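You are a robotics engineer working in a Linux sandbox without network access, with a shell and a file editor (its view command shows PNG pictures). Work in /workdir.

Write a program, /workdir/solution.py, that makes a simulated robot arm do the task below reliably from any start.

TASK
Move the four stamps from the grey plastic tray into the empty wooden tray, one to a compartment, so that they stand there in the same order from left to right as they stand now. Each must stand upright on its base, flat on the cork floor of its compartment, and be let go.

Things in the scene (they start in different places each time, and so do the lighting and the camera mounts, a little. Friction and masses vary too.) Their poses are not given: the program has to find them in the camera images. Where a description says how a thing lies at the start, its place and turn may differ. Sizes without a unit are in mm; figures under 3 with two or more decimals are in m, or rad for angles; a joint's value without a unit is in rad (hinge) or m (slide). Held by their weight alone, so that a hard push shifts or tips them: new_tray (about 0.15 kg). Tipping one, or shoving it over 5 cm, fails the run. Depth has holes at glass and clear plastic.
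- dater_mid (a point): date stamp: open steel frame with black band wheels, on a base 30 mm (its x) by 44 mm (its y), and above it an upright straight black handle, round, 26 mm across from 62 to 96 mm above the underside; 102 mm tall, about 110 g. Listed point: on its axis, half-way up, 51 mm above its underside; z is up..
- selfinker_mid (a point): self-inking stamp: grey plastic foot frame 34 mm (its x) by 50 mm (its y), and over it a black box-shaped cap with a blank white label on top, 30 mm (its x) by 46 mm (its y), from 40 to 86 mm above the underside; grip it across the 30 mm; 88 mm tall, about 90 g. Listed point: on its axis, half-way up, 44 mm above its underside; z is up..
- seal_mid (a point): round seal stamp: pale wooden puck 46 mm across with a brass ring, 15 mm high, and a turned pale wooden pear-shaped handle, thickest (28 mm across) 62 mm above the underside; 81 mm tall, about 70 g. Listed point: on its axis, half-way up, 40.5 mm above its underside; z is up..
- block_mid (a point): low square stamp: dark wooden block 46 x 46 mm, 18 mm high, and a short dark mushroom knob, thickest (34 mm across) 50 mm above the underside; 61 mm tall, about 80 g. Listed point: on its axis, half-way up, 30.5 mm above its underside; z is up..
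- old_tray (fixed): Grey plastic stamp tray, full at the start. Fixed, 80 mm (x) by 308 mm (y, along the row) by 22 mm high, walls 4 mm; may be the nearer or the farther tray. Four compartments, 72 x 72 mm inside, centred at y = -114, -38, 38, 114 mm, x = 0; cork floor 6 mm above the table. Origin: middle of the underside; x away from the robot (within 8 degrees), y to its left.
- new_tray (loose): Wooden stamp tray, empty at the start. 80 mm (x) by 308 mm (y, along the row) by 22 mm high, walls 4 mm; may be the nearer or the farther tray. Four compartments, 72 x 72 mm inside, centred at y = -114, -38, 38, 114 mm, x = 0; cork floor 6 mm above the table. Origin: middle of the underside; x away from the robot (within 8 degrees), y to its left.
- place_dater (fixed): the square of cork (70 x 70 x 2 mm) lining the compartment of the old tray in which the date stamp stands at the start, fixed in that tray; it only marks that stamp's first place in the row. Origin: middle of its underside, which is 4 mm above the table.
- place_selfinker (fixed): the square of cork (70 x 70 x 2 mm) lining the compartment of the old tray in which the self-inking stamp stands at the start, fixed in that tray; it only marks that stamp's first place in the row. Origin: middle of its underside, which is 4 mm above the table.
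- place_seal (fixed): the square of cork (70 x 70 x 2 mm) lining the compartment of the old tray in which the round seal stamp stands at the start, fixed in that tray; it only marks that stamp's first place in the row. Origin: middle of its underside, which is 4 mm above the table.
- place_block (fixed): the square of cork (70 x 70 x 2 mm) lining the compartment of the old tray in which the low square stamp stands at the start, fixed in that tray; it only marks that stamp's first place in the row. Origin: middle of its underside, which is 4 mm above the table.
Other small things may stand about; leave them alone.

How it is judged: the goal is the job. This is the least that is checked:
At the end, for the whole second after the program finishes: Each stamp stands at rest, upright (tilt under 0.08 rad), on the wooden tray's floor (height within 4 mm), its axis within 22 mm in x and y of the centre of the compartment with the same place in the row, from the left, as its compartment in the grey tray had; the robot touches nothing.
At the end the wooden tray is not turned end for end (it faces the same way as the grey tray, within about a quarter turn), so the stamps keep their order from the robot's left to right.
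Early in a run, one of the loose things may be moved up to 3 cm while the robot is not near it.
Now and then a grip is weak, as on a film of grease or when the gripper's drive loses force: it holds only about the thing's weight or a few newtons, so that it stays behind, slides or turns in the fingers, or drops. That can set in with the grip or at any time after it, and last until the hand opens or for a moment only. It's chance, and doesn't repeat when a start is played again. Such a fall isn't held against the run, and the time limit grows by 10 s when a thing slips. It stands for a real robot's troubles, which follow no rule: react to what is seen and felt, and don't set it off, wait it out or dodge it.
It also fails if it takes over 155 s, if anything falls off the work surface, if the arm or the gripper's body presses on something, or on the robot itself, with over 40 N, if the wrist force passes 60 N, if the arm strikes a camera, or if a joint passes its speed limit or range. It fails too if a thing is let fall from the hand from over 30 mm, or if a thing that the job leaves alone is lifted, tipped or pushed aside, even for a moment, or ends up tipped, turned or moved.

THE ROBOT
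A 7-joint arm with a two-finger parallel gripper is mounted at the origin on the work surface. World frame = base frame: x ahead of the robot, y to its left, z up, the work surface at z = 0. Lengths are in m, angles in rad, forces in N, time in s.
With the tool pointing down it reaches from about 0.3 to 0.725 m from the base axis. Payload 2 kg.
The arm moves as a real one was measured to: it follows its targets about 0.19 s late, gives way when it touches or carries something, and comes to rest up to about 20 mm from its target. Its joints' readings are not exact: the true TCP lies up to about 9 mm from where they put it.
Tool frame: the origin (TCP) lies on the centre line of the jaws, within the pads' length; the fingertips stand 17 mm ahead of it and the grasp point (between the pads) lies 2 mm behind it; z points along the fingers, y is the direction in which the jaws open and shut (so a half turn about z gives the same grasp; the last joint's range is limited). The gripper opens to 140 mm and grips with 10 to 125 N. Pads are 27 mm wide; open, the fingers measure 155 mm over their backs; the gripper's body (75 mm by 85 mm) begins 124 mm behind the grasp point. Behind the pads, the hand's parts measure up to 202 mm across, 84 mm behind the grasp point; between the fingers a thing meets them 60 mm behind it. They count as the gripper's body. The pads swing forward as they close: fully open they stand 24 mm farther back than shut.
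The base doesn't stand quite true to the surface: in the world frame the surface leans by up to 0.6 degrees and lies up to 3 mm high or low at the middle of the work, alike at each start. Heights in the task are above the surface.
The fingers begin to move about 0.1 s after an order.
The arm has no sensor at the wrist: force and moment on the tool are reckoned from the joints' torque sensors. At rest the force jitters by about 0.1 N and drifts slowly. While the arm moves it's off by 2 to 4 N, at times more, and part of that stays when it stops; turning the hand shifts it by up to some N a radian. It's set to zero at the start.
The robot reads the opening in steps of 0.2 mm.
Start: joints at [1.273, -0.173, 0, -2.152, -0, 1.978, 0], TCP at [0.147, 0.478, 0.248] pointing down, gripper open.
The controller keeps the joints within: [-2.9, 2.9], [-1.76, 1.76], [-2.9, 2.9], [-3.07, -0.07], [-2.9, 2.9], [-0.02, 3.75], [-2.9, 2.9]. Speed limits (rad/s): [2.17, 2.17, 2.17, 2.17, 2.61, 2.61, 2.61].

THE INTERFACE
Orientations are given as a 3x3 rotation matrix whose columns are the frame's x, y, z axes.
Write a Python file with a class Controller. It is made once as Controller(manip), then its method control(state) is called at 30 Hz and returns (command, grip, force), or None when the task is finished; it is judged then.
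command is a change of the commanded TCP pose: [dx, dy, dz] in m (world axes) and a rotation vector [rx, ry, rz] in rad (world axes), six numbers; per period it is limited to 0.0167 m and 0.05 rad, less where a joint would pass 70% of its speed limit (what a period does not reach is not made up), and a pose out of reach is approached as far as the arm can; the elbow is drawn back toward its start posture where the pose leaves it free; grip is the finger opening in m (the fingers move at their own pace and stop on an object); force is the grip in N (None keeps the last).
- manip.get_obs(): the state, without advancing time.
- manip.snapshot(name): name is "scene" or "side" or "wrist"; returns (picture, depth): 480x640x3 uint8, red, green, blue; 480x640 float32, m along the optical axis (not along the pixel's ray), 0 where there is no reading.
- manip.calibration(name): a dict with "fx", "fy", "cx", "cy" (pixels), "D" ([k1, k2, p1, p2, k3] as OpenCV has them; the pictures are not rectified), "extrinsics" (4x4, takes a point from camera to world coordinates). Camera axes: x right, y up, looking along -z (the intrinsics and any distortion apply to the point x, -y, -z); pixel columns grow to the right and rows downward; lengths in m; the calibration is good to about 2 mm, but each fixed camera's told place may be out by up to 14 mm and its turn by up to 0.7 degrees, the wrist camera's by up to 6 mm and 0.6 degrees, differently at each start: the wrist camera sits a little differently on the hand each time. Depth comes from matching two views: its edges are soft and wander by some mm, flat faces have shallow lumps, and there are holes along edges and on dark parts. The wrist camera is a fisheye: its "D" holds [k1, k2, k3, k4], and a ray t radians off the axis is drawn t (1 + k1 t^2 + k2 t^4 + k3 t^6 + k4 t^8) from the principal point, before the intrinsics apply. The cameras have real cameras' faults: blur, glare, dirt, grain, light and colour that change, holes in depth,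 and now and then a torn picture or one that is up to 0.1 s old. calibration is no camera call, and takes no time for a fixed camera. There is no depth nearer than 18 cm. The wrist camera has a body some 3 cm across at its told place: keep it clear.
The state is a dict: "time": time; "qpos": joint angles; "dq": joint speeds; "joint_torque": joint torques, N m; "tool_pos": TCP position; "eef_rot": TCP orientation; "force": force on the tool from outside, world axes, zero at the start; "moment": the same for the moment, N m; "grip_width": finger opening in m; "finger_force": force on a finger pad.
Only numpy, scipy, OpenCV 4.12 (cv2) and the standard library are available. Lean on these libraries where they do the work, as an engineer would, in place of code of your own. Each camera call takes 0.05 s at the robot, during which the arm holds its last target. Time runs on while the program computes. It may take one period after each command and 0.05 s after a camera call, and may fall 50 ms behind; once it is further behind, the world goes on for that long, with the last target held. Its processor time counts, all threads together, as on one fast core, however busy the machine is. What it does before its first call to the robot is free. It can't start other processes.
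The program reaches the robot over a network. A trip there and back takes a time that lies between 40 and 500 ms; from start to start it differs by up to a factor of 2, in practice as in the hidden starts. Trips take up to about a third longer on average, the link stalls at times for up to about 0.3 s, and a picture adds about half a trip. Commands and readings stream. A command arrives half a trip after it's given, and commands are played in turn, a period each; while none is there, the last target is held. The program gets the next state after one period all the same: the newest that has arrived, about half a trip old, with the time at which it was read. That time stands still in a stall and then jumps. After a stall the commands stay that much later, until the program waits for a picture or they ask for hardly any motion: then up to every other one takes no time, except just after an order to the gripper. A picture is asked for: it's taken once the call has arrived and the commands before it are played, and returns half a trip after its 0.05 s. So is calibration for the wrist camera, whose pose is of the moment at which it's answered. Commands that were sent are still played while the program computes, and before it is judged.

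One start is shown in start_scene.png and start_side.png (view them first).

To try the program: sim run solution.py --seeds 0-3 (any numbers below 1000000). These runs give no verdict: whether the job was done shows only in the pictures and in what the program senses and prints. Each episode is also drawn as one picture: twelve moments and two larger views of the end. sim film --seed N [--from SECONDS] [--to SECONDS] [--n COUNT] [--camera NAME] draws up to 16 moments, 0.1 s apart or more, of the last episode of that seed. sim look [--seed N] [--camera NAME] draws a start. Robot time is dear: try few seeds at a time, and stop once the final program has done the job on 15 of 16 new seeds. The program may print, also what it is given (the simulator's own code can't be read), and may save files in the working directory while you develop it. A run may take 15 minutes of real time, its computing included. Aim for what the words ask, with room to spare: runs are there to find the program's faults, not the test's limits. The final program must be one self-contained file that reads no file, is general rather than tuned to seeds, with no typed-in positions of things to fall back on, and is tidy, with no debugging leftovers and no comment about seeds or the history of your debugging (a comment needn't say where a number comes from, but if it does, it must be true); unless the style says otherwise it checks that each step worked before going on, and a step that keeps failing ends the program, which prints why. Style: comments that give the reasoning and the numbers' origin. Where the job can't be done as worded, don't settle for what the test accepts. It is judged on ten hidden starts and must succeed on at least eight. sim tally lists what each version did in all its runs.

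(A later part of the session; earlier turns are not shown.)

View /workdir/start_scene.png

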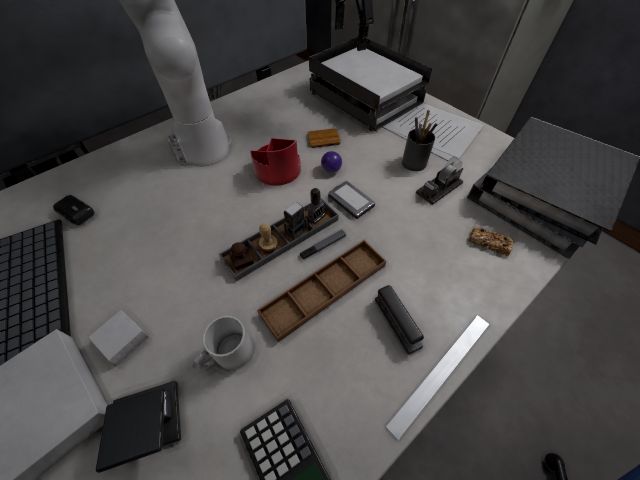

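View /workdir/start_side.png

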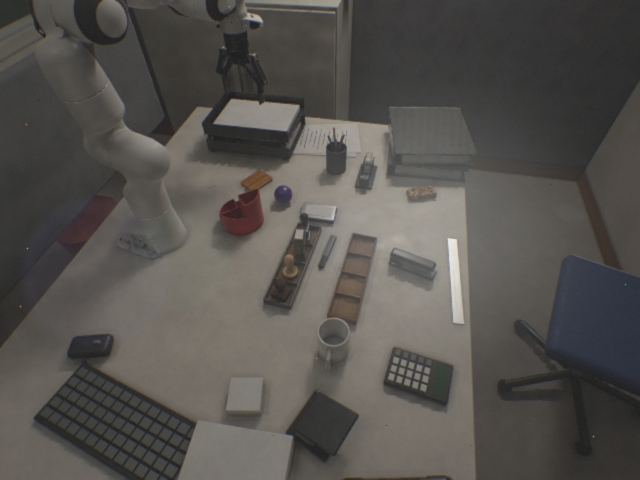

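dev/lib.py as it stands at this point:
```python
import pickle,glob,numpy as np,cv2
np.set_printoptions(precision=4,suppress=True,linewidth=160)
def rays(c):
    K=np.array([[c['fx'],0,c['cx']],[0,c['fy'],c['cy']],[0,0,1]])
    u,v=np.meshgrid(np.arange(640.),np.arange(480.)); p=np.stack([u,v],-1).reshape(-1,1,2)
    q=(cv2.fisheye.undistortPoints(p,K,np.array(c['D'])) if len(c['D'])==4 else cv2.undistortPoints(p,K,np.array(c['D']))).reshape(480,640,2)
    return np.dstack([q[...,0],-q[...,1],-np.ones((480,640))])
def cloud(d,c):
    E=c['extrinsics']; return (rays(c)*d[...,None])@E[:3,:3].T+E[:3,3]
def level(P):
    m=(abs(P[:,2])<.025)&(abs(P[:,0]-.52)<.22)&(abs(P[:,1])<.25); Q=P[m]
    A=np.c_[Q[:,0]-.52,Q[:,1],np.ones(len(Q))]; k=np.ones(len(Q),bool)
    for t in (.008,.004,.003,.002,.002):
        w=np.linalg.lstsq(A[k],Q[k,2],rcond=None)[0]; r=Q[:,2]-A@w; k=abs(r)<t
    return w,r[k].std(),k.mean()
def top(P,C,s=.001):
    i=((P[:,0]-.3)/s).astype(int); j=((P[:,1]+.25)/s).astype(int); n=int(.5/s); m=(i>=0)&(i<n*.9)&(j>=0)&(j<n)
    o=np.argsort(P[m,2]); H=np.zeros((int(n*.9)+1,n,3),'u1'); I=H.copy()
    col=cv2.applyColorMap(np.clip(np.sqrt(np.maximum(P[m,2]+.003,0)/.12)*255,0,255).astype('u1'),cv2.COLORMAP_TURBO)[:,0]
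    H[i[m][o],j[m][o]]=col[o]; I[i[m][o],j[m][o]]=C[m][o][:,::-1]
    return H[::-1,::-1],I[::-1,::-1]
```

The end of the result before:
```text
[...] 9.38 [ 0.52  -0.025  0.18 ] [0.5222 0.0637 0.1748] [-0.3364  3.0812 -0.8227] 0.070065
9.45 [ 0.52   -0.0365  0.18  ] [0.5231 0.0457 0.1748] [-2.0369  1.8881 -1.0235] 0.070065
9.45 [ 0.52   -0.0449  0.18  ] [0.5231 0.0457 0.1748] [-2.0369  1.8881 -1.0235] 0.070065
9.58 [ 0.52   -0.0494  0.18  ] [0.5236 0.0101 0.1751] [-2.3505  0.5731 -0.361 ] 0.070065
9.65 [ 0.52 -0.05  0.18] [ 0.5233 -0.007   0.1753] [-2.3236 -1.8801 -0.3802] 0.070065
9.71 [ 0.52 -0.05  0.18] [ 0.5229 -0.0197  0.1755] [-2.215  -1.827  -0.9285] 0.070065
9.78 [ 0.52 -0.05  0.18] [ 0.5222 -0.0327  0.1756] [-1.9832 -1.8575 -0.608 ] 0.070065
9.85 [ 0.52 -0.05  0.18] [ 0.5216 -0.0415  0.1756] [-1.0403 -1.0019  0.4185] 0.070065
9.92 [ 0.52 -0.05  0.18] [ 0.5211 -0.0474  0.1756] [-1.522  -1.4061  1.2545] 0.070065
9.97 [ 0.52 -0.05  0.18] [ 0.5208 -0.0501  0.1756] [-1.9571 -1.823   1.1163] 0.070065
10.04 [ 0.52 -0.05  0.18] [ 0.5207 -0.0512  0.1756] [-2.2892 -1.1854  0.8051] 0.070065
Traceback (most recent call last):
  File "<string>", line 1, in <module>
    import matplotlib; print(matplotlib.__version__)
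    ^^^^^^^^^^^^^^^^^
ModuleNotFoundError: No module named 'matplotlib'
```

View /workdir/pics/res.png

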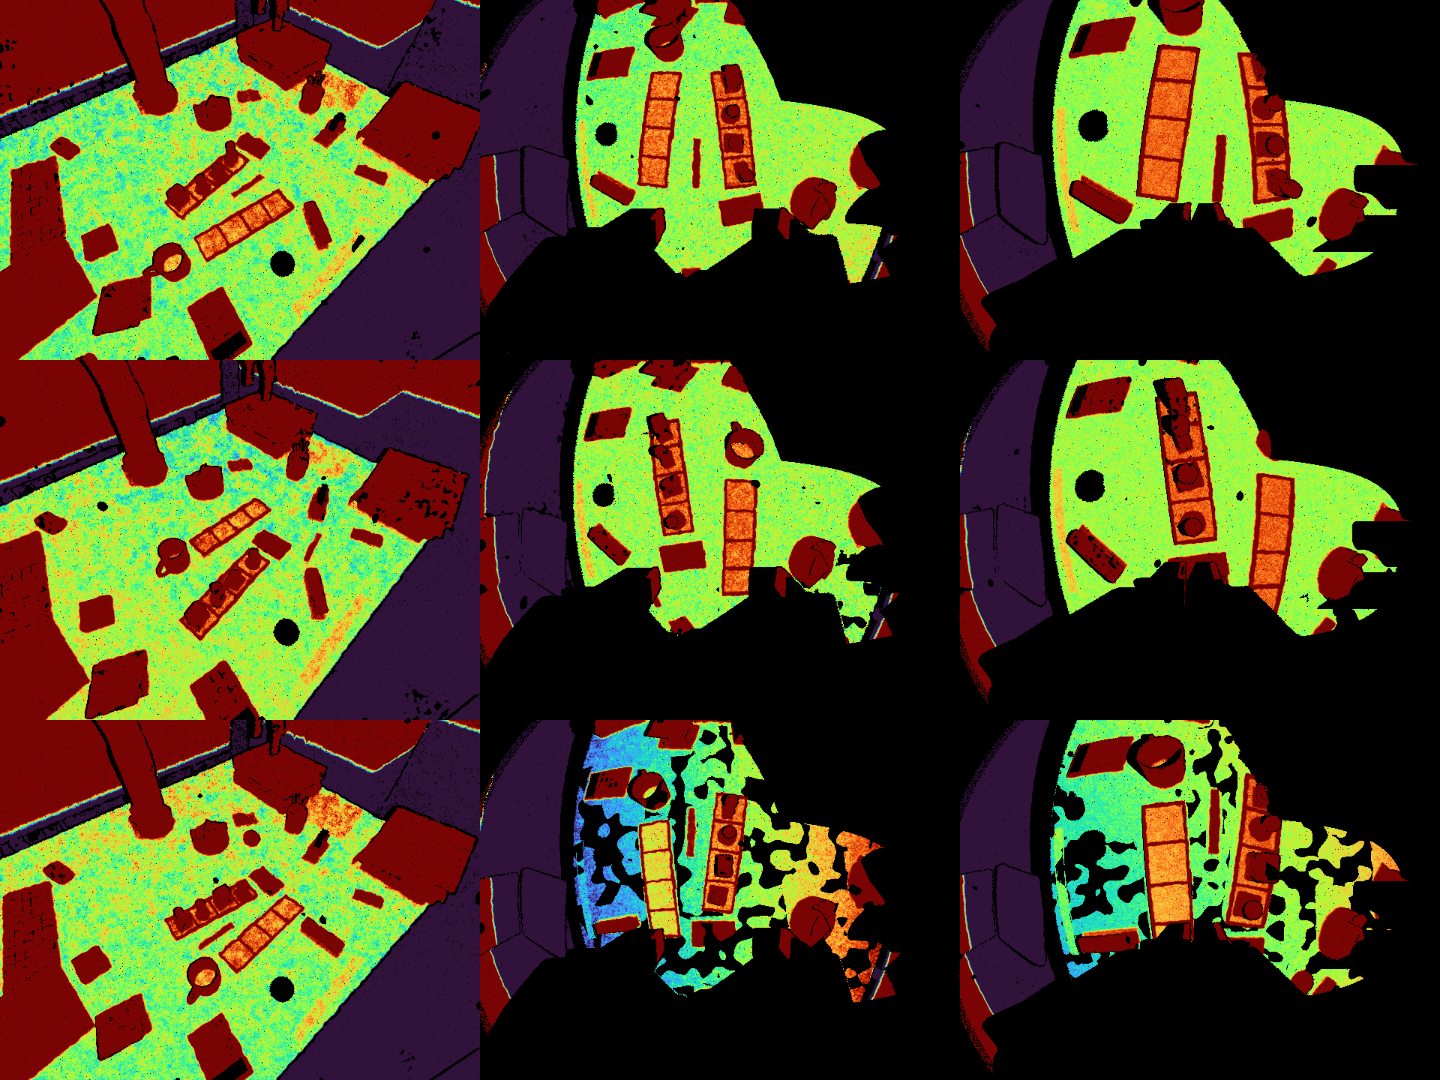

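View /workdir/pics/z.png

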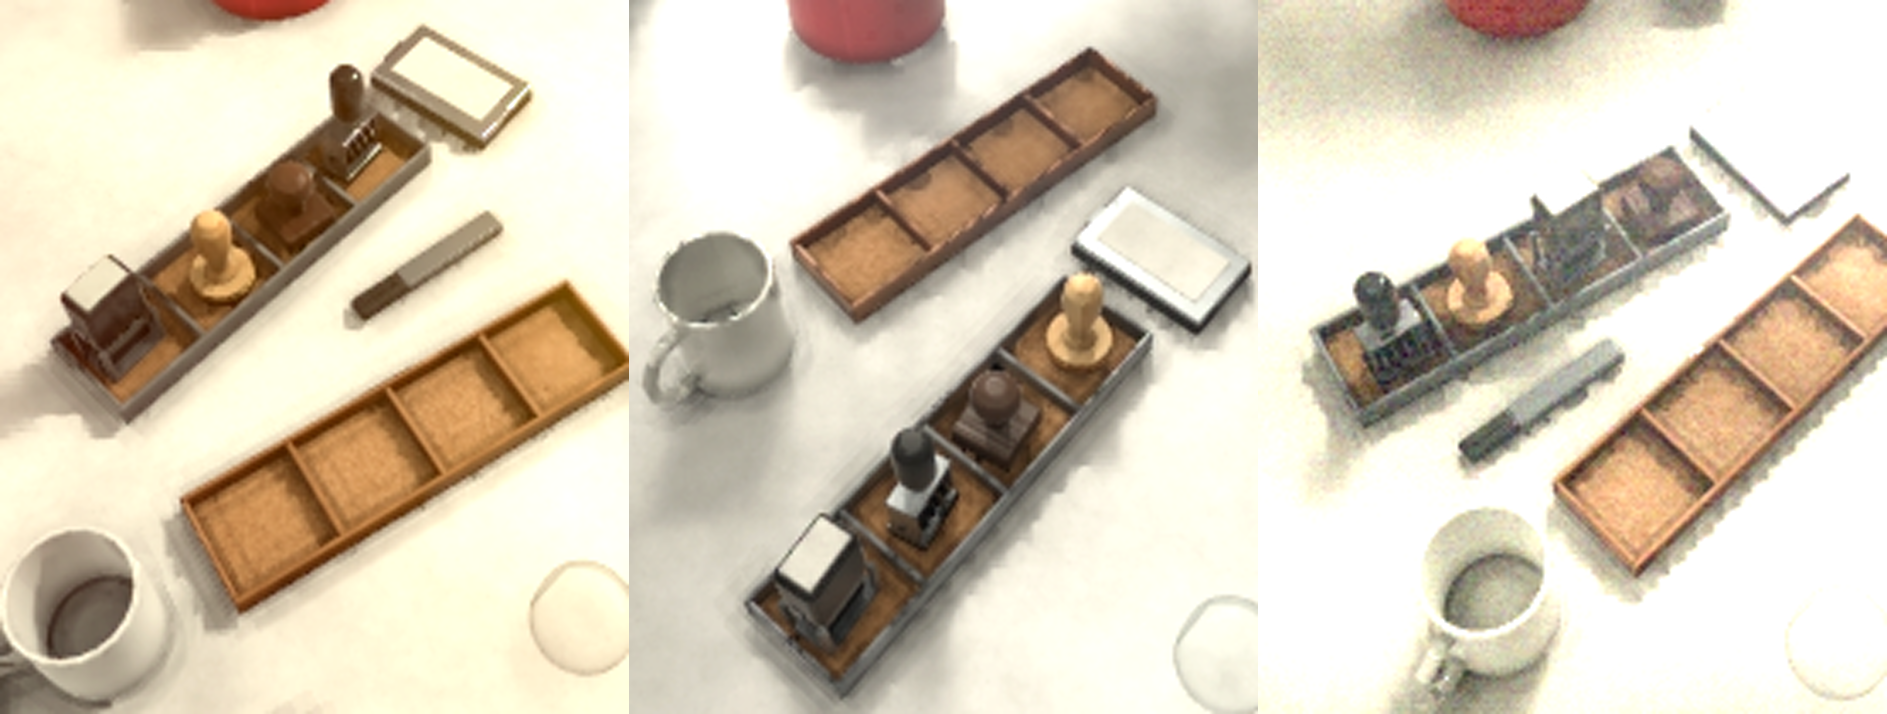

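```bash
cd /workdir/dev; cat > per.py <<'E'
import cv2, numpy as np
from scipy.optimize import least_squares
from scipy.spatial.transform import Rotation
SLOTS=np.array([.114,.038,-.038,-.114])
def fit_plane(P):
    rng=np.random.default_rng(0)
    P=P[::max(1,len(P)//4000)]
    A=np.c_[P[:,:2],np.ones(len(P))]
    i=rng.integers(len(P),size=(120,3))
    W=(np.linalg.pinv(A[i])@P[i,2:])[...,0]
    r=P[:,2]-W@A.T
    w=W[np.argmax((abs(r)<.002).sum(1)-2*(r<-.004).sum(1))]
    for _ in range(3):
        k=abs(P[:,2]-A@w)<.0025; w=np.linalg.lstsq(A[k],P[k,2],rcond=None)[0]
    return w
def box(p,half,z0,z1):
    q=np.abs(p-[0,0,(z0+z1)/2])-[*half,(z1-z0)/2]
    return np.linalg.norm(np.maximum(q,0),axis=-1)+np.minimum(q.max(-1),0)
def tray_sdf(p):
    y=p[...,1]-np.clip(np.round(p[...,1]/.076-.5)+.5,-1.5,1.5)*.076
    return np.maximum(box(p,(.04,.154),-.01,.022),-box(np.stack([p[...,0],y,p[...,2]],-1),(.036,.036),.006,.1))
def local(P,t):
    c,s=np.cos(t[2]),np.sin(t[2]); return (P-[t[0],t[1],0])@np.array([[c,-s,0],[s,c,0],[0,0,1]])
def search(P,cell=.003):
    lo=np.array([.25,-.45]); n=(int(.55/cell),int(.9/cell))
    ij=((P[:,:2]-lo)/cell).astype(int); m=((ij>=0)&(ij<n)).all(1); k=np.ravel_multi_index(ij[m].T,n); h=P[m,2]
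    cnt=np.maximum(np.bincount(k,minlength=n[0]*n[1]),1)
    f=lambda w:(np.bincount(k,w,minlength=n[0]*n[1])/cnt).reshape(n).astype('f4')
    table,floor,wall=f(h<.003),f((h>=.003)&(h<.010)),f((h>=.010)&(h<.026))
    a,b=int(.075/cell),int(.175/cell)
    G=np.stack(np.meshgrid(np.arange(-a,a+1),np.arange(-b,b+1),[0],indexing='ij'),-1)[:,:,0]*cell
    best=np.full(n,-9.);ang=np.zeros(n)
    for yaw in np.radians(np.arange(-14,15,2)):
        q=local(G,(0,0,yaw)); q[...,2]=.014; d=tray_sdf(q); o=box(q,(.04,.154),-1,1)
        W=(d<.001).astype('f4'); F=((d>.003)&(o<0)).astype('f4'); O=((o>.003)&(o<.012)).astype('f4')
        W/=W.sum();F/=F.sum();O/=O.sum()
        s=sum(cv2.filter2D(i,-1,k,borderType=cv2.BORDER_CONSTANT) for i,k in((wall,W-.5*F-.5*O),(floor,F-.5*W-O),(table,.5*O-W-F)))
        ang[s>best]=yaw; best=np.maximum(best,s)
    out=[]
    for _ in range(3):
        i,j=np.unravel_index(best.argmax(),n); out.append((np.r_[lo+(np.array([i,j])+.5)*cell,ang[i,j]],best[i,j]))
        best[max(0,i-int(.075/cell)):i+int(.075/cell),max(0,j-int(.3/cell)):j+int(.3/cell)]=-9
    return out
def refine(P,t):
    for gate in(.008,.004):
        Q=P[(P[:,2]>.012)&(P[:,2]<.026)]; q=local(Q,t); q[:,2]=.014; Q=Q[abs(tray_sdf(q))<gate]
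        r=least_squares(lambda t:tray_sdf(local(Q,t)),t,loss='cauchy',f_scale=.001,x_scale=[.001,.001,.01]); t=r.x
    return t,len(Q),np.median(abs(r.fun))
E
cat > v4.py <<'E'
from lib import *
from per import *
import time
cl=[]
for k,f in enumerate(sorted(glob.glob('data/probe_*'))):
    log,shots=pickle.load(open(f,'rb'));cl.append([[] for _ in range(4)])
    for s,(n,im,d,c,o,st) in enumerate(shots[:2]+shots[3:]):
        P=cloud(d,c)[d>0]; m=(abs(P[:,2])<.04)&(abs(P[:,0]-.5)<.22)&(abs(P[:,1])<.3); w=fit_plane(P[m]); P[:,2]-=P[:,:2]@w[:2]+w[2]
        P=P[P[:,2]<.12]
        t0=time.time(); r=search(P); t1=time.time()
        if s<=2: T=[x[0] for x in r[:2]]
        print(k,n,w,w@[.52,0,1],[(a.round(3).tolist(),round(b,2)) for a,b in r],round(t1-t0,2))
        for t in T:
            tt,nn,e=refine(P,t); print('    ',tt*[1000,1000,57.3],nn,e); q=local(P,tt)
            if n=='wrist':
                for i in range(4):
                    u=q-[0,SLOTS[i],.006]; u=u[(abs(u[:,:2])<.033).all(1)&(u[:,2]>.003)]
                    if (u[:,2]>.04).sum()>30: cl[k][i].append(u)
rows=[]
for c in cl:
    for view in range(3):
        row=[]
        for u in c:
            u=np.vstack(u); top=np.percentile(u[:,2],98); hd=u[u[:,2]>top-.012]; ce=(np.percentile(hd[:,:2],3,axis=0)+np.percentile(hd[:,:2],97,axis=0))/2; 
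            im=np.full((330,330,3),255,'u1'); im[::30]=200; im[:,15::30]=200
            v=u[:,:2]-ce; a=[v[:,0],v[:,1],np.linalg.norm(v,axis=1)][view]
            im[np.clip(330-u[:,2]*3000,0,329).astype(int),np.clip(165+a*3000,0,329).astype(int)]=0; row.append(im)
        rows.append(np.hstack(row))
cv2.imwrite('../pics/prof.png',np.vstack(rows[:6]))
E
python3 v4.py
```

View /workdir/pics/prof.png

```text
0 scene [ 0.0014  0.0207 -0.002 ] -0.0013139272301695216 [([0.651, -0.068, -0.14], np.float64(1.65)), ([0.456, -0.062, 0.105], np.float64(0.63)), ([0.617, -0.41, 0.035], np.float64(0.02))] 0.15
     [651.1261 -68.0933  -7.5943] 1184 0.0009487269059487609
     [457.3843 -62.6547   6.5482] 802 0.001167896955909211
0 side [ 0.0101  0.0154 -0.0058] -0.0005440958749043509 [([0.668, -0.064, -0.14], np.float64(0.97)), ([0.477, -0.062, 0.105], np.float64(0.46)), ([0.794, 0.437, 0.244], np.float64(-0.05))] 0.15
     [669.0929 -65.7832  -7.7313] 528 0.0010793945923512106
     [476.2821 -62.0888   7.0586] 508 0.0010346936291645847
0 wrist [ 0.0044 -0.0032  0.0051] 0.007402685988610419 [([0.657, -0.086, -0.14], np.float64(1.88)), ([0.462, -0.08, 0.105], np.float64(1.34)), ([0.326, -0.32, 0.244], np.float64(0.11))] 0.14
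     [655.2753 -84.723   -8.3944] 1468 0.0008562163322023975
     [461.9004 -78.2418   6.3107] 1268 0.0008175160856633314
0 wrist [ 0.0056 -0.0021  0.005 ] 0.007872436507999618 [([0.657, -0.083, -0.14], np.float64(1.87)), ([0.462, -0.077, 0.105], np.float64(1.27)), ([0.432, 0.262, 0.209], np.float64(0.19))] 0.16
     [655.8759 -81.5266  -8.187 ] 2375 0.0007042075233370179
     [462.9821 -75.8014   6.4637] 2005 0.000732457053814306
0 wrist [ 0.0028 -0.0037  0.0047] 0.0061371423409590006 [([0.657, -0.083, -0.14], np.float64(1.63)), ([0.462, -0.077, 0.105], np.float64(0.99)), ([0.36, -0.392, 0.244], np.float64(0.11))] 0.15
     [655.2404 -82.6828  -8.2519] 1970 0.0007357165672025393
     [461.9449 -76.2682   6.4769] 1494 0.0007274721312888269
0 wrist [ 0.0045 -0.0019  0.0045] 0.006851624428952329 [([0.657, -0.083, -0.14], np.float64(1.74)), ([0.462, -0.077, 0.105], np.float64(1.33)), ([0.29, -0.296, 0.244], np.float64(0.09))] 0.15
     [655.344  -81.2241  -8.1852] 2531 0.0007419444554289736
     [462.6941 -75.6797   6.5734] 2344 0.0006300202775882998
0 wrist [ 0.0052 -0.0034  0.005 ] 0.007694560626813203 [([0.657, -0.083, -0.14], np.float64(1.99)), ([0.462, -0.077, 0.105], np.float64(1.02)), ([0.63, -0.434, 0.0], np.float64(0.09))] 0.14
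     [656.2202 -81.6595  -8.1234] 2591 0.0006529119756330595
     [463.2928 -76.0421   6.5831] 1984 0.0006813582627150025
1 scene [ 0.0037  0.0167 -0.0058] -0.003849069258117027 [([0.446, 0.064, -0.035], np.float64(1.11)), ([0.617, -0.109, 0.14], np.float64(0.93)), ([0.794, -0.398, 0.0], np.float64(-0.03))] 0.15
     [445.722   63.6169  -1.5875] 928 0.001113341998211989
     [ 619.0878 -108.6665    7.3685] 1126 0.0010201073426281196
1 side [-0.0071  0.0076 -0.0001] -0.003762349655578307 [([0.444, 0.062, -0.035], np.float64(0.69)), ([0.617, -0.112, 0.14], np.float64(0.46)), ([0.798, 0.448, 0.209], np.float64(-0.02))] 0.16
     [442.6691  59.6102  -2.3546] 464 0.0012135717374328163
     [ 617.1434 -113.7825    6.9513] 470 0.0009698016433119655
1 wrist [ 0.0113 -0.      0.0014] 0.007340815518544127 [([0.45, 0.059, -0.035], np.float64(1.73)), ([0.624, -0.115, 0.14], np.float64(1.17)), ([0.326, -0.32, 0.244], np.float64(0.11))] 0.14
     [448.9923  56.8303  -1.6516] 1287 0.0007894031499453766
     [ 622.9023 -116.9087    7.1566] 1192 0.0008665109036022807
1 wrist [0.0122 0.0011 0.0015] 0.007832340195166668 [([0.45, 0.059, -0.035], np.float64(1.46)), ([0.624, -0.115, 0.14], np.float64(1.16)), ([0.614, 0.226, 0.0], np.float64(0.09))] 0.16
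     [449.264   58.7711  -1.4783] 1769 0.0006834047347025821
     [ 623.4943 -114.2803    7.1046] 1677 0.000694422620297612
1 wrist [ 0.0095 -0.0005  0.0016] 0.006555394402240592 [([0.624, -0.115, 0.14], np.float64(1.06)), ([0.444, 0.059, 0.0], np.float64(0.73)), ([0.356, -0.392, 0.244], np.float64(0.11))] 0.14
     [447.4976  58.3453  -1.5389] 836 0.0006605434273448483
     [ 621.4701 -114.984     7.123 ] 1755 0.0007049586458582474
1 wrist [0.0111 0.0014 0.0018] 0.007541041973978699 [([0.446, 0.059, 0.0], np.float64(1.21)), ([0.624, -0.112, 0.14], np.float64(1.03)), ([0.29, -0.296, 0.244], np.float64(0.09))] 0.15
     [448.465   59.8433  -1.3813] 1561 0.0006658076993304694
     [ 622.8622 -113.102     7.3673] 1886 0.0006928638083489071
1 wrist [ 0.0118 -0.0008  0.0014] 0.007509274205580507 [([0.446, 0.059, 0.0], np.float64(1.53)), ([0.624, -0.115, 0.14], np.float64(1.31)), ([0.564, 0.217, 0.14], np.float64(0.2))] 0.14
     [448.745   58.1842  -1.4066] 2137 0.0007434048510926022
     [ 622.8627 -115.0501    7.2589] 2093 0.0006370878398007027
2 scene [-0.005   0.0184  0.021 ] 0.01844486283359162 [([0.645, 0.008, 0.07], np.float64(1.53)), ([0.477, -0.062, -0.14], np.float64(0.72)), ([0.798, 0.448, 0.244], np.float64(-0.09))] 0.16
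     [646.6624   4.9949   3.2624] 959 0.0009614445995771437
     [478.1653 -62.8401  -8.0728] 827 0.0010555404254089032
2 side [-0.0046  0.0152  0.0044] 0.002033767119465032 [([0.645, 0.011, 0.07], np.float64(0.79)), ([0.477, -0.058, -0.14], np.float64(0.47)), ([0.798, 0.443, 0.244], np.float64(-0.04))] 0.17
     [645.0597  10.3221   3.7278] 373 0.0009838411439903744
     [476.0617 -60.016   -7.6376] 495 0.0011483458195907723
2 wrist [ 0.0179 -0.0006 -0.0027] 0.006543815045532874 [([0.657, 0.002, 0.07], np.float64(1.63)), ([0.486, -0.068, -0.14], np.float64(1.27)), ([0.362, 0.296, 0.0], np.float64(0.07))] 0.16
     [655.4716   1.07     3.5001] 1397 0.0007882908147236745
     [484.742  -68.2916  -7.8132] 1314 0.0008732067900611915
2 wrist [ 0.0187  0.001  -0.0022] 0.007463235842305065 [([0.657, 0.005, 0.07], np.float64(1.74)), ([0.486, -0.064, -0.14], np.float64(1.18)), ([0.498, 0.272, 0.0], np.float64(0.09))] 0.15
     [654.6274   3.865    3.8227] 2340 0.0006998214764219017
     [484.6708 -66.1498  -7.7514] 1818 0.0006790611460397271
2 wrist [ 0.0154 -0.0012 -0.002 ] 0.006022521561452479 [([0.483, -0.068, -0.14], np.float64(1.06)), ([0.654, 0.005, 0.07], np.float64(1.04)), ([0.356, -0.394, 0.244], np.float64(0.07))] 0.15
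     [652.4116   3.9656   4.0661] 1274 0.0006751291030633599
     [482.7302 -66.5711  -7.6692] 1823 0.000718000830341313
2 wrist [ 0.0173  0.0012 -0.0013] 0.007721733320024345 [([0.657, 0.005, 0.07], np.float64(1.64)), ([0.486, -0.064, -0.14], np.float64(1.16)), ([0.534, 0.272, 0.0], np.float64(0.16))] 0.15
     [653.8085   4.886    3.7405] 2514 0.0006851380367093353
     [484.4367 -65.0956  -7.7137] 2146 0.0007256316971000314
2 wrist [ 0.0181 -0.0016 -0.0029] 0.006500325733067972 [([0.654, 0.002, 0.07], np.float64(1.48)), ([0.483, -0.068, -0.14], np.float64(0.94)), ([0.494, 0.272, 0.0], np.float64(0.12))] 0.16
     [653.8726   3.2197   3.7757] 2078 0.0006405281263894523
     [483.9916 -66.3232  -7.724 ] 1950 0.0006983749144724057
```

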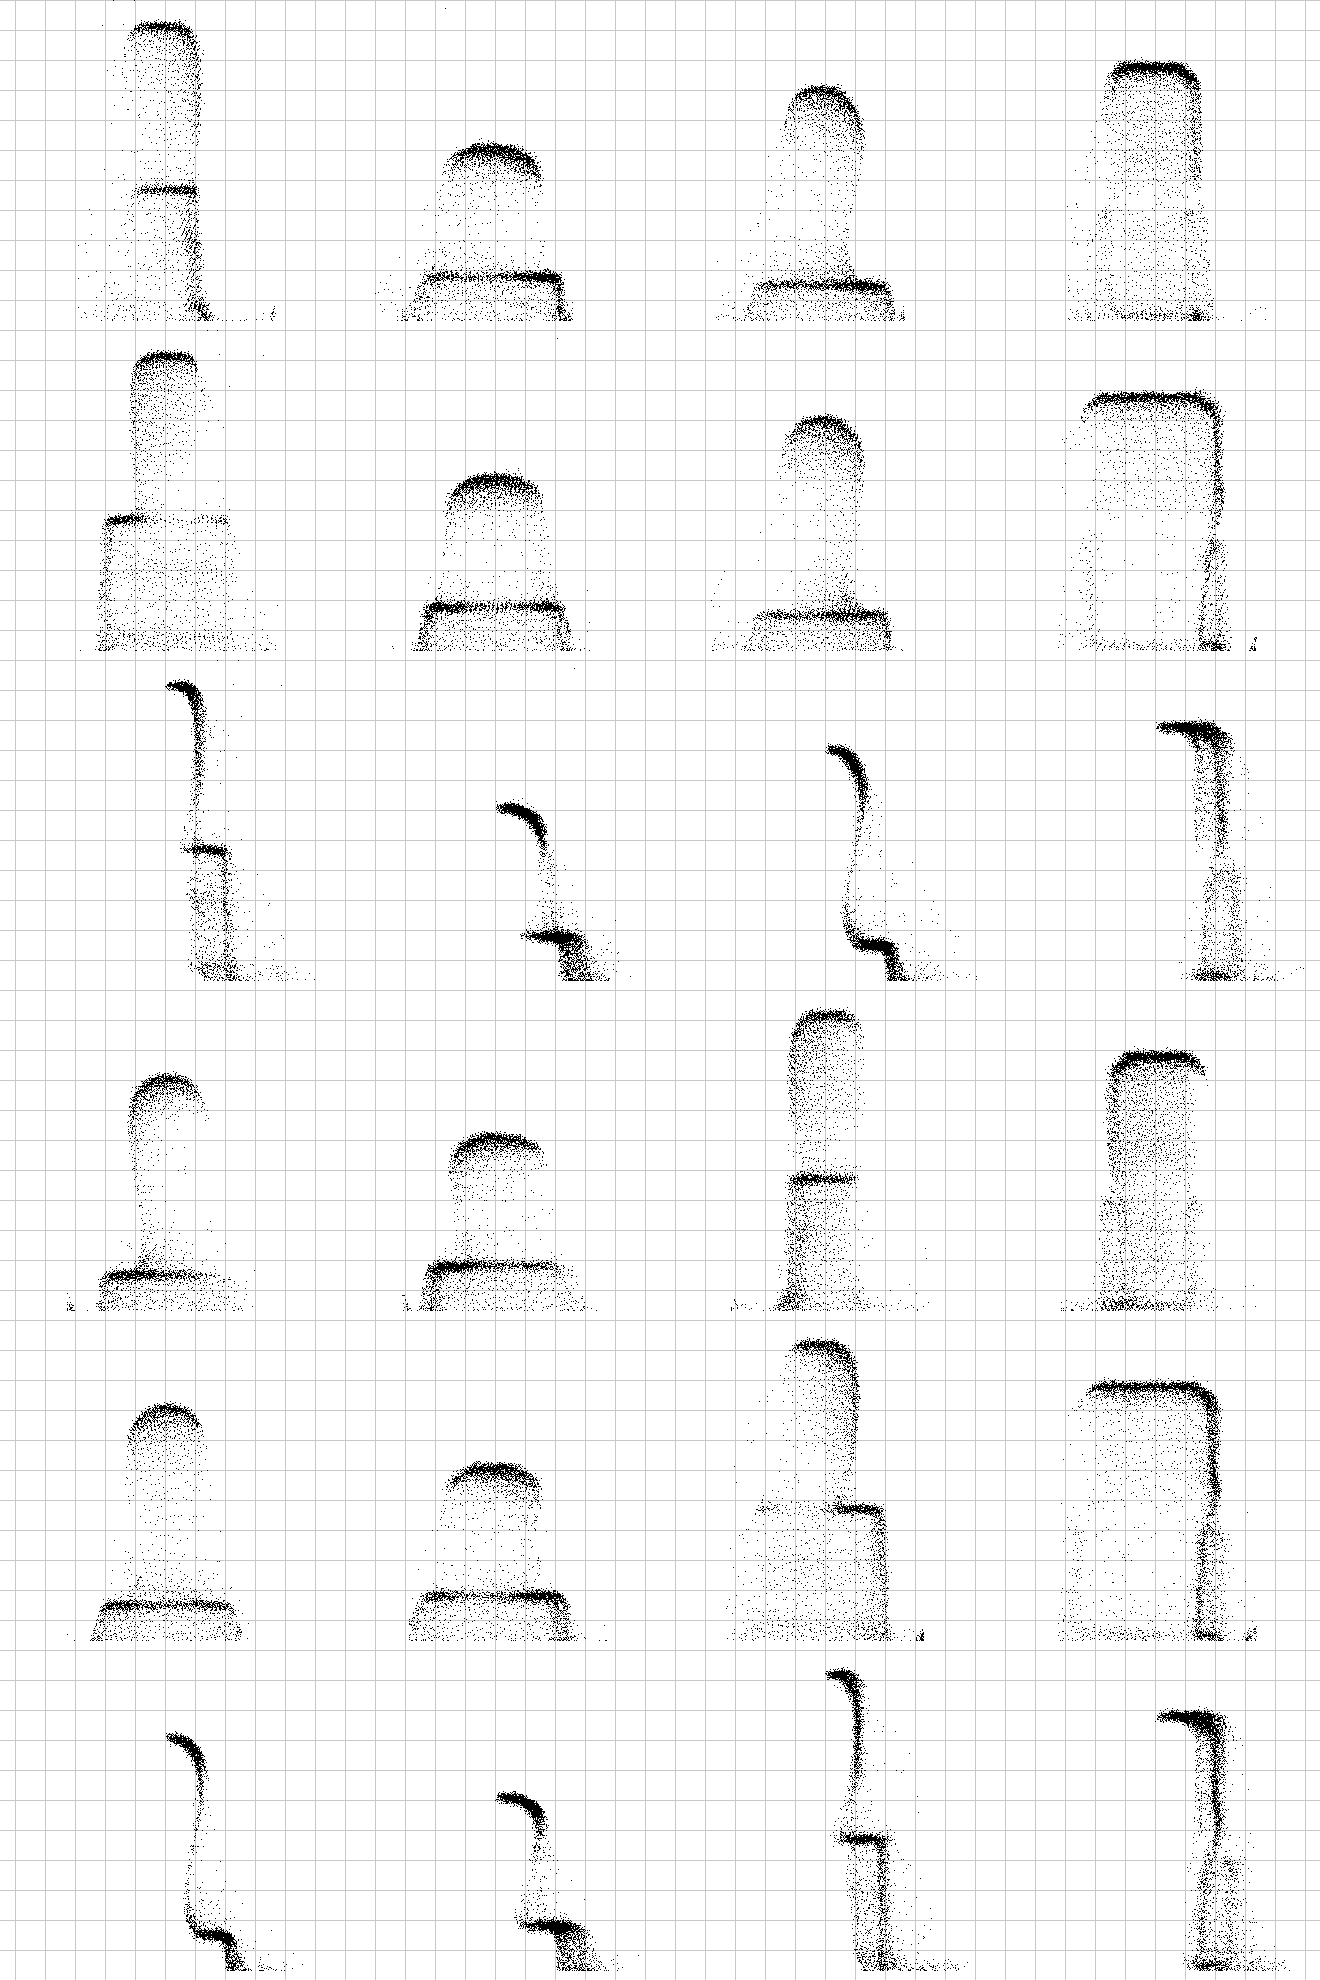

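```bash
cd /workdir; cat > dev/probe2.py <<'E'
import sys; sys.path.insert(0,'/workdir/dev')
exec(open('/workdir/dev/probe.py').read().replace('probe_%d','pb_%d'))
import lib,per
def down(a): y=np.array([np.cos(a),np.sin(a),0]); z=np.array([0,0,-1.]); return np.c_[np.cross(y,z),y,z]
def run(s):
    s.p=np.array(s.st['tool_pos']); s.R=np.array(s.st['eef_rot'])
    s.shot('wrist'); s.grip=.056
    yield from s.move(s.p+[0,0,.04],s.R,hold=0)
    yield from s.move(np.array([.54,.08,.26]),down(0),hold=25); s.shot('wrist')
    n,im,d,c,o,st=s.shots[-1]
    P=lib.cloud(d,c)[d>0]; m=(abs(P[:,2])<.04)&(abs(P[:,0]-.5)<.22)&(abs(P[:,1])<.3); w=per.fit_plane(P[m]); P[:,2]-=P[:,:2]@w[:2]+w[2]; P=P[P[:,2]<.12]
    t=per.refine(P,per.search(P)[0][0])[0]
    yield from s.move(np.array([t[0],t[1]+.1,.2]),down(0),hold=25); s.shot('wrist')
    yield from s.move(np.array([t[0],t[1],.24]),down(-1.5),hold=0)
    yield from s.move(np.array([t[0],t[1]-.1,.2]),down(-np.pi+.01),hold=25); s.shot('wrist')
    s.grip=0.
    q=np.array([t[0]+.038*np.sin(t[2]),t[1]-.038*np.cos(t[2]),.06])
    yield from s.move(q,s.R,hold=25); s.shot('wrist')
    f0=s.st['force'][2]
    for i in range(90):
        if s.st['force'][2]-f0>8: break
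        s.p=s.p+[0,0,-.0006]; yield np.array([0,0,-.0006,0,0,0])
    for i in range(20): yield np.zeros(6)
    yield from s.move(q,s.R,hold=5)
Controller.run=run
E
sim run dev/probe2.py --seeds 3-5 | grep -v '^    [0-9]'; cd dev; cat > v5.py <<'E'
from lib import *
from per import *
for k,f in enumerate(sorted(glob.glob('data/pb_*'))):
    log,shots=pickle.load(open(f,'rb')); print('---'); ts=[]
    for s,(n,im,d,c,o,st) in enumerate(shots):
        W=cloud(d,c)[d>0]; P=(W-o['tool_pos'])@o['eef_rot']; w=o['grip_width']
        m=(abs(P[:,0])<.03)&(abs(abs(P[:,1])-w/2)<.02)&(abs(P[:,2]+.005)<.03); Q=P[m]*1000
        if s==0: print('inner',[np.median(Q[(Q[:,1]*g>0)&(abs(Q[:,0])<6),1]) for g in(-1,1)])
        else:
            x0=np.median(Q[:,0]); F=Q[abs(Q[:,0]-x0)<1.2]; G=F[(F[:,2]>-10)]
            print('x',x0,'z',np.percentile(F[:,2],[90,97,100]),'y',np.percentile(G[:,1],[3,97]).mean(),len(F))
        if s in(1,2,3):
            P=W.copy(); m=(abs(P[:,2])<.04)&(abs(P[:,0]-.5)<.22)&(abs(P[:,1])<.3); w=fit_plane(P[m]); P[:,2]-=P[:,:2]@w[:2]+w[2]; P=P[P[:,2]<.12]
            t=refine(P,search(P)[0][0])[0]; ts.append(t); print('  tray',t*[1e3,1e3,57.3],w,'floor z',w@[t[0],t[1]-.038,1]+.006)
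    print('half turn offset (tool x,y)',((ts[1]-ts[2])/2*1000)[[1,0]])
    for st,p,R,g in log[-75:-18:3]: print('%.2f %.1f %.1f %.1f'%(st['time'],p[2]*1e3,st['tool_pos'][2]*1e3,st['force'][2]),end=' | ')
    print(); print([ (round(l[0]['time'],2),round(l[0]['grip_width']*1e3)) for l in log[:40:3]])
E
python3 v5.py
```

```text
seed 3: ran (22.99 s, 0.21 s of it while the program computed)
  peaks (forces smoothed over 0.04 s; joint_speed as a share of its limit): {'wrist_N': 5.93, 'joint_speed': 0.34}
  printed:
seed 4: ran (22.97 s, 0.23 s of it while the program computed)
  peaks (forces smoothed over 0.04 s; joint_speed as a share of its limit): {'wrist_N': 11.85, 'joint_speed': 0.32}
  printed:
seed 5: ran (22.54 s, 0.26 s of it while the program computed)
  peaks (forces smoothed over 0.04 s; joint_speed as a share of its limit): {'wrist_N': 11.76, 'joint_speed': 0.27}
  printed:
seed 3 drawn, picture: /workdir/pics/film_6_3.png
seed 4 drawn, picture: /workdir/pics/film_6_4.png
seed 5 drawn, picture: /workdir/pics/film_6_5.png
3 run
---
inner [np.float64(-70.98698599577429), np.float64(69.07508423687365)]
x -13.38308429755959 z [ 2.9936  7.8296 11.472 ] y 0.05601883174357525 240
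  tray [445.0855 -76.8806  -5.7303] [0.0139 0.0005 0.0021] floor z 0.014180084621682784
x -13.300516926841112 z [ 3.1963  7.2126 12.7826] y -0.6067619151211332 255
  tray [445.1912 -77.1958  -5.5678] [ 0.0136 -0.002   0.0025] floor z 0.014714308092454031
x -13.385433360866312 z [ 3.6409  7.2315 10.6098] y -0.45640810820141553 279
  tray [442.2355 -76.3453  -5.568 ] [-0.0025 -0.0061  0.0069] floor z 0.01243316221256039
x -13.814975978757598 z [ 5.2957  8.9429 14.5841] y -0.6771609866130568 305
half turn offset (tool x,y) [-0.4253  1.4778]
19.00 36.6 46.5 -1.8 | 19.10 34.8 44.7 -1.7 | 19.18 33.0 43.2 -1.6 | 19.29 31.2 41.3 -0.9 | 19.38 29.4 39.8 -0.8 | 19.49 27.6 37.7 -1.0 | 19.58 25.8 36.1 -1.0 | 19.72 24.0 33.7 -0.6 | 19.77 22.2 32.6 -0.7 | 19.91 20.4 30.2 -0.4 | 20.02 18.6 28.3 0.0 | 20.11 18.0 27.3 3.9 | 20.21 18.0 27.4 3.1 | 20.32 18.0 27.3 4.4 | 20.40 18.0 27.3 5.1 | 20.50 18.0 27.3 4.7 | 20.62 18.0 27.3 4.7 | 20.70 18.0 27.3 4.8 | 20.81 21.1 27.3 4.7 | 
[(0.0, 140), (0.5, 140), (0.6, 140), (0.69, 140), (0.8, 118), (0.92, 89), (1.02, 63), (1.12, 56), (1.21, 56), (1.3, 56), (1.42, 56), (1.51, 56), (1.62, 56), (1.71, 56)]
---
inner [np.float64(-72.91715030012725), np.float64(67.91151580345858)]
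x -16.846070779171875 z [10.0286 15.674  18.3855] y -2.883920319373704 229
  tray [480.4955  33.552   -8.0065] [ 0.0084 -0.0023 -0.0031] floor z 0.006987315521729154
x -17.105058609765976 z [ 7.7751 12.1004 17.6219] y -2.6117727134032815 275
  tray [481.4859  34.2711  -7.6079] [ 0.0103 -0.0021 -0.0026] floor z 0.008385148083303349
x -16.957954669795527 z [ 8.2817 12.4626 19.9127] y -2.492079950942074 296
  tray [485.2937  42.9092  -7.7244] [ 0.0064 -0.0019 -0.0033] floor z 0.00583882563308517
x -17.39480536609745 z [ 9.3133 16.2195 22.5388] y -2.223305722044897 297
half turn offset (tool x,y) [-4.3191 -1.9039]
18.56 33.6 42.7 -0.0 | 18.65 31.8 41.1 0.2 | 18.77 30.0 39.0 0.2 | 18.88 28.2 37.0 0.3 | 18.96 26.4 35.5 0.8 | 19.06 24.6 33.7 0.8 | 19.18 22.8 31.6 1.0 | 19.26 21.0 30.1 1.3 | 19.38 19.2 28.5 6.4 | 19.45 17.4 28.6 6.5 | 19.57 15.6 28.6 6.5 | 19.68 15.0 28.5 8.2 | 19.77 15.0 28.5 9.7 | 19.88 15.0 28.5 11.5 | 19.96 15.0 28.4 12.0 | 20.04 15.0 28.4 12.0 | 20.18 15.0 28.4 12.2 | 20.26 15.0 28.4 12.2 | 20.38 18.3 28.4 12.3 | 
[(0.0, 140), (0.53, 140), (0.62, 140), (0.72, 132), (0.83, 105), (0.93, 82), (1.02, 59), (1.12, 56), (1.23, 56), (1.32, 56), (1.43, 56), (1.52, 56), (1.62, 56), (1.71, 56)]
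---
inner [np.float64(-70.79371934784959), np.float64(68.72996631274549)]
x -14.687502597656053 z [ 7.4364 12.1995 15.4532] y -0.27679865351170463 294
  tray [ 687.4509 -102.93     -5.1172] [ 0.0112  0.001  -0.0035] floor z 0.010121676040446979
x -14.600580615879004 z [ 7.8265 11.8126 16.5107] y -0.3403298319139374 291
  tray [ 686.0887 -101.8058   -5.1162] [ 0.0102  0.0025 -0.0035] floor z 0.009153283896466828
x -14.756893514081254 z [ 7.6532 11.7437 18.0372] y -0.5942779864641743 310
  tray [ 684.3805 -102.2726   -5.2608] [ 0.0018 -0.0093 -0.0009] floor z 0.007591835754051935
x -14.893215371006821 z [10.8692 16.1274 22.6185] y -0.29378268539276764 299
half turn offset (tool x,y) [0.2334 0.8541]
18.98 30.6 38.0 1.2 | 19.10 28.8 35.9 0.9 | 19.22 27.0 33.8 0.7 | 19.31 25.2 32.1 0.6 | 19.41 23.4 30.3 1.1 | 19.52 21.6 29.8 4.1 | 19.62 19.8 29.8 4.4 | 19.73 18.0 29.8 5.1 | 19.82 16.2 29.7 6.1 | 19.92 14.4 29.7 7.2 | 20.02 12.6 29.6 8.4 | 20.11 12.0 29.6 9.1 | 20.23 12.0 29.5 10.5 | 20.32 12.0 29.5 11.5 | 20.42 12.0 29.5 11.6 | 20.52 12.0 29.5 11.8 | 20.62 12.0 29.5 11.9 | 20.70 12.0 29.5 11.9 | 20.81 15.6 29.5 12.1 | 
[(0.0, 140), (0.42, 140), (0.53, 140), (0.63, 120), (0.72, 97), (0.8, 78), (0.92, 56), (1.02, 56), (1.11, 56), (1.23, 56), (1.27, 56), (1.4, 56), (1.52, 56), (1.61, 56)]
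```

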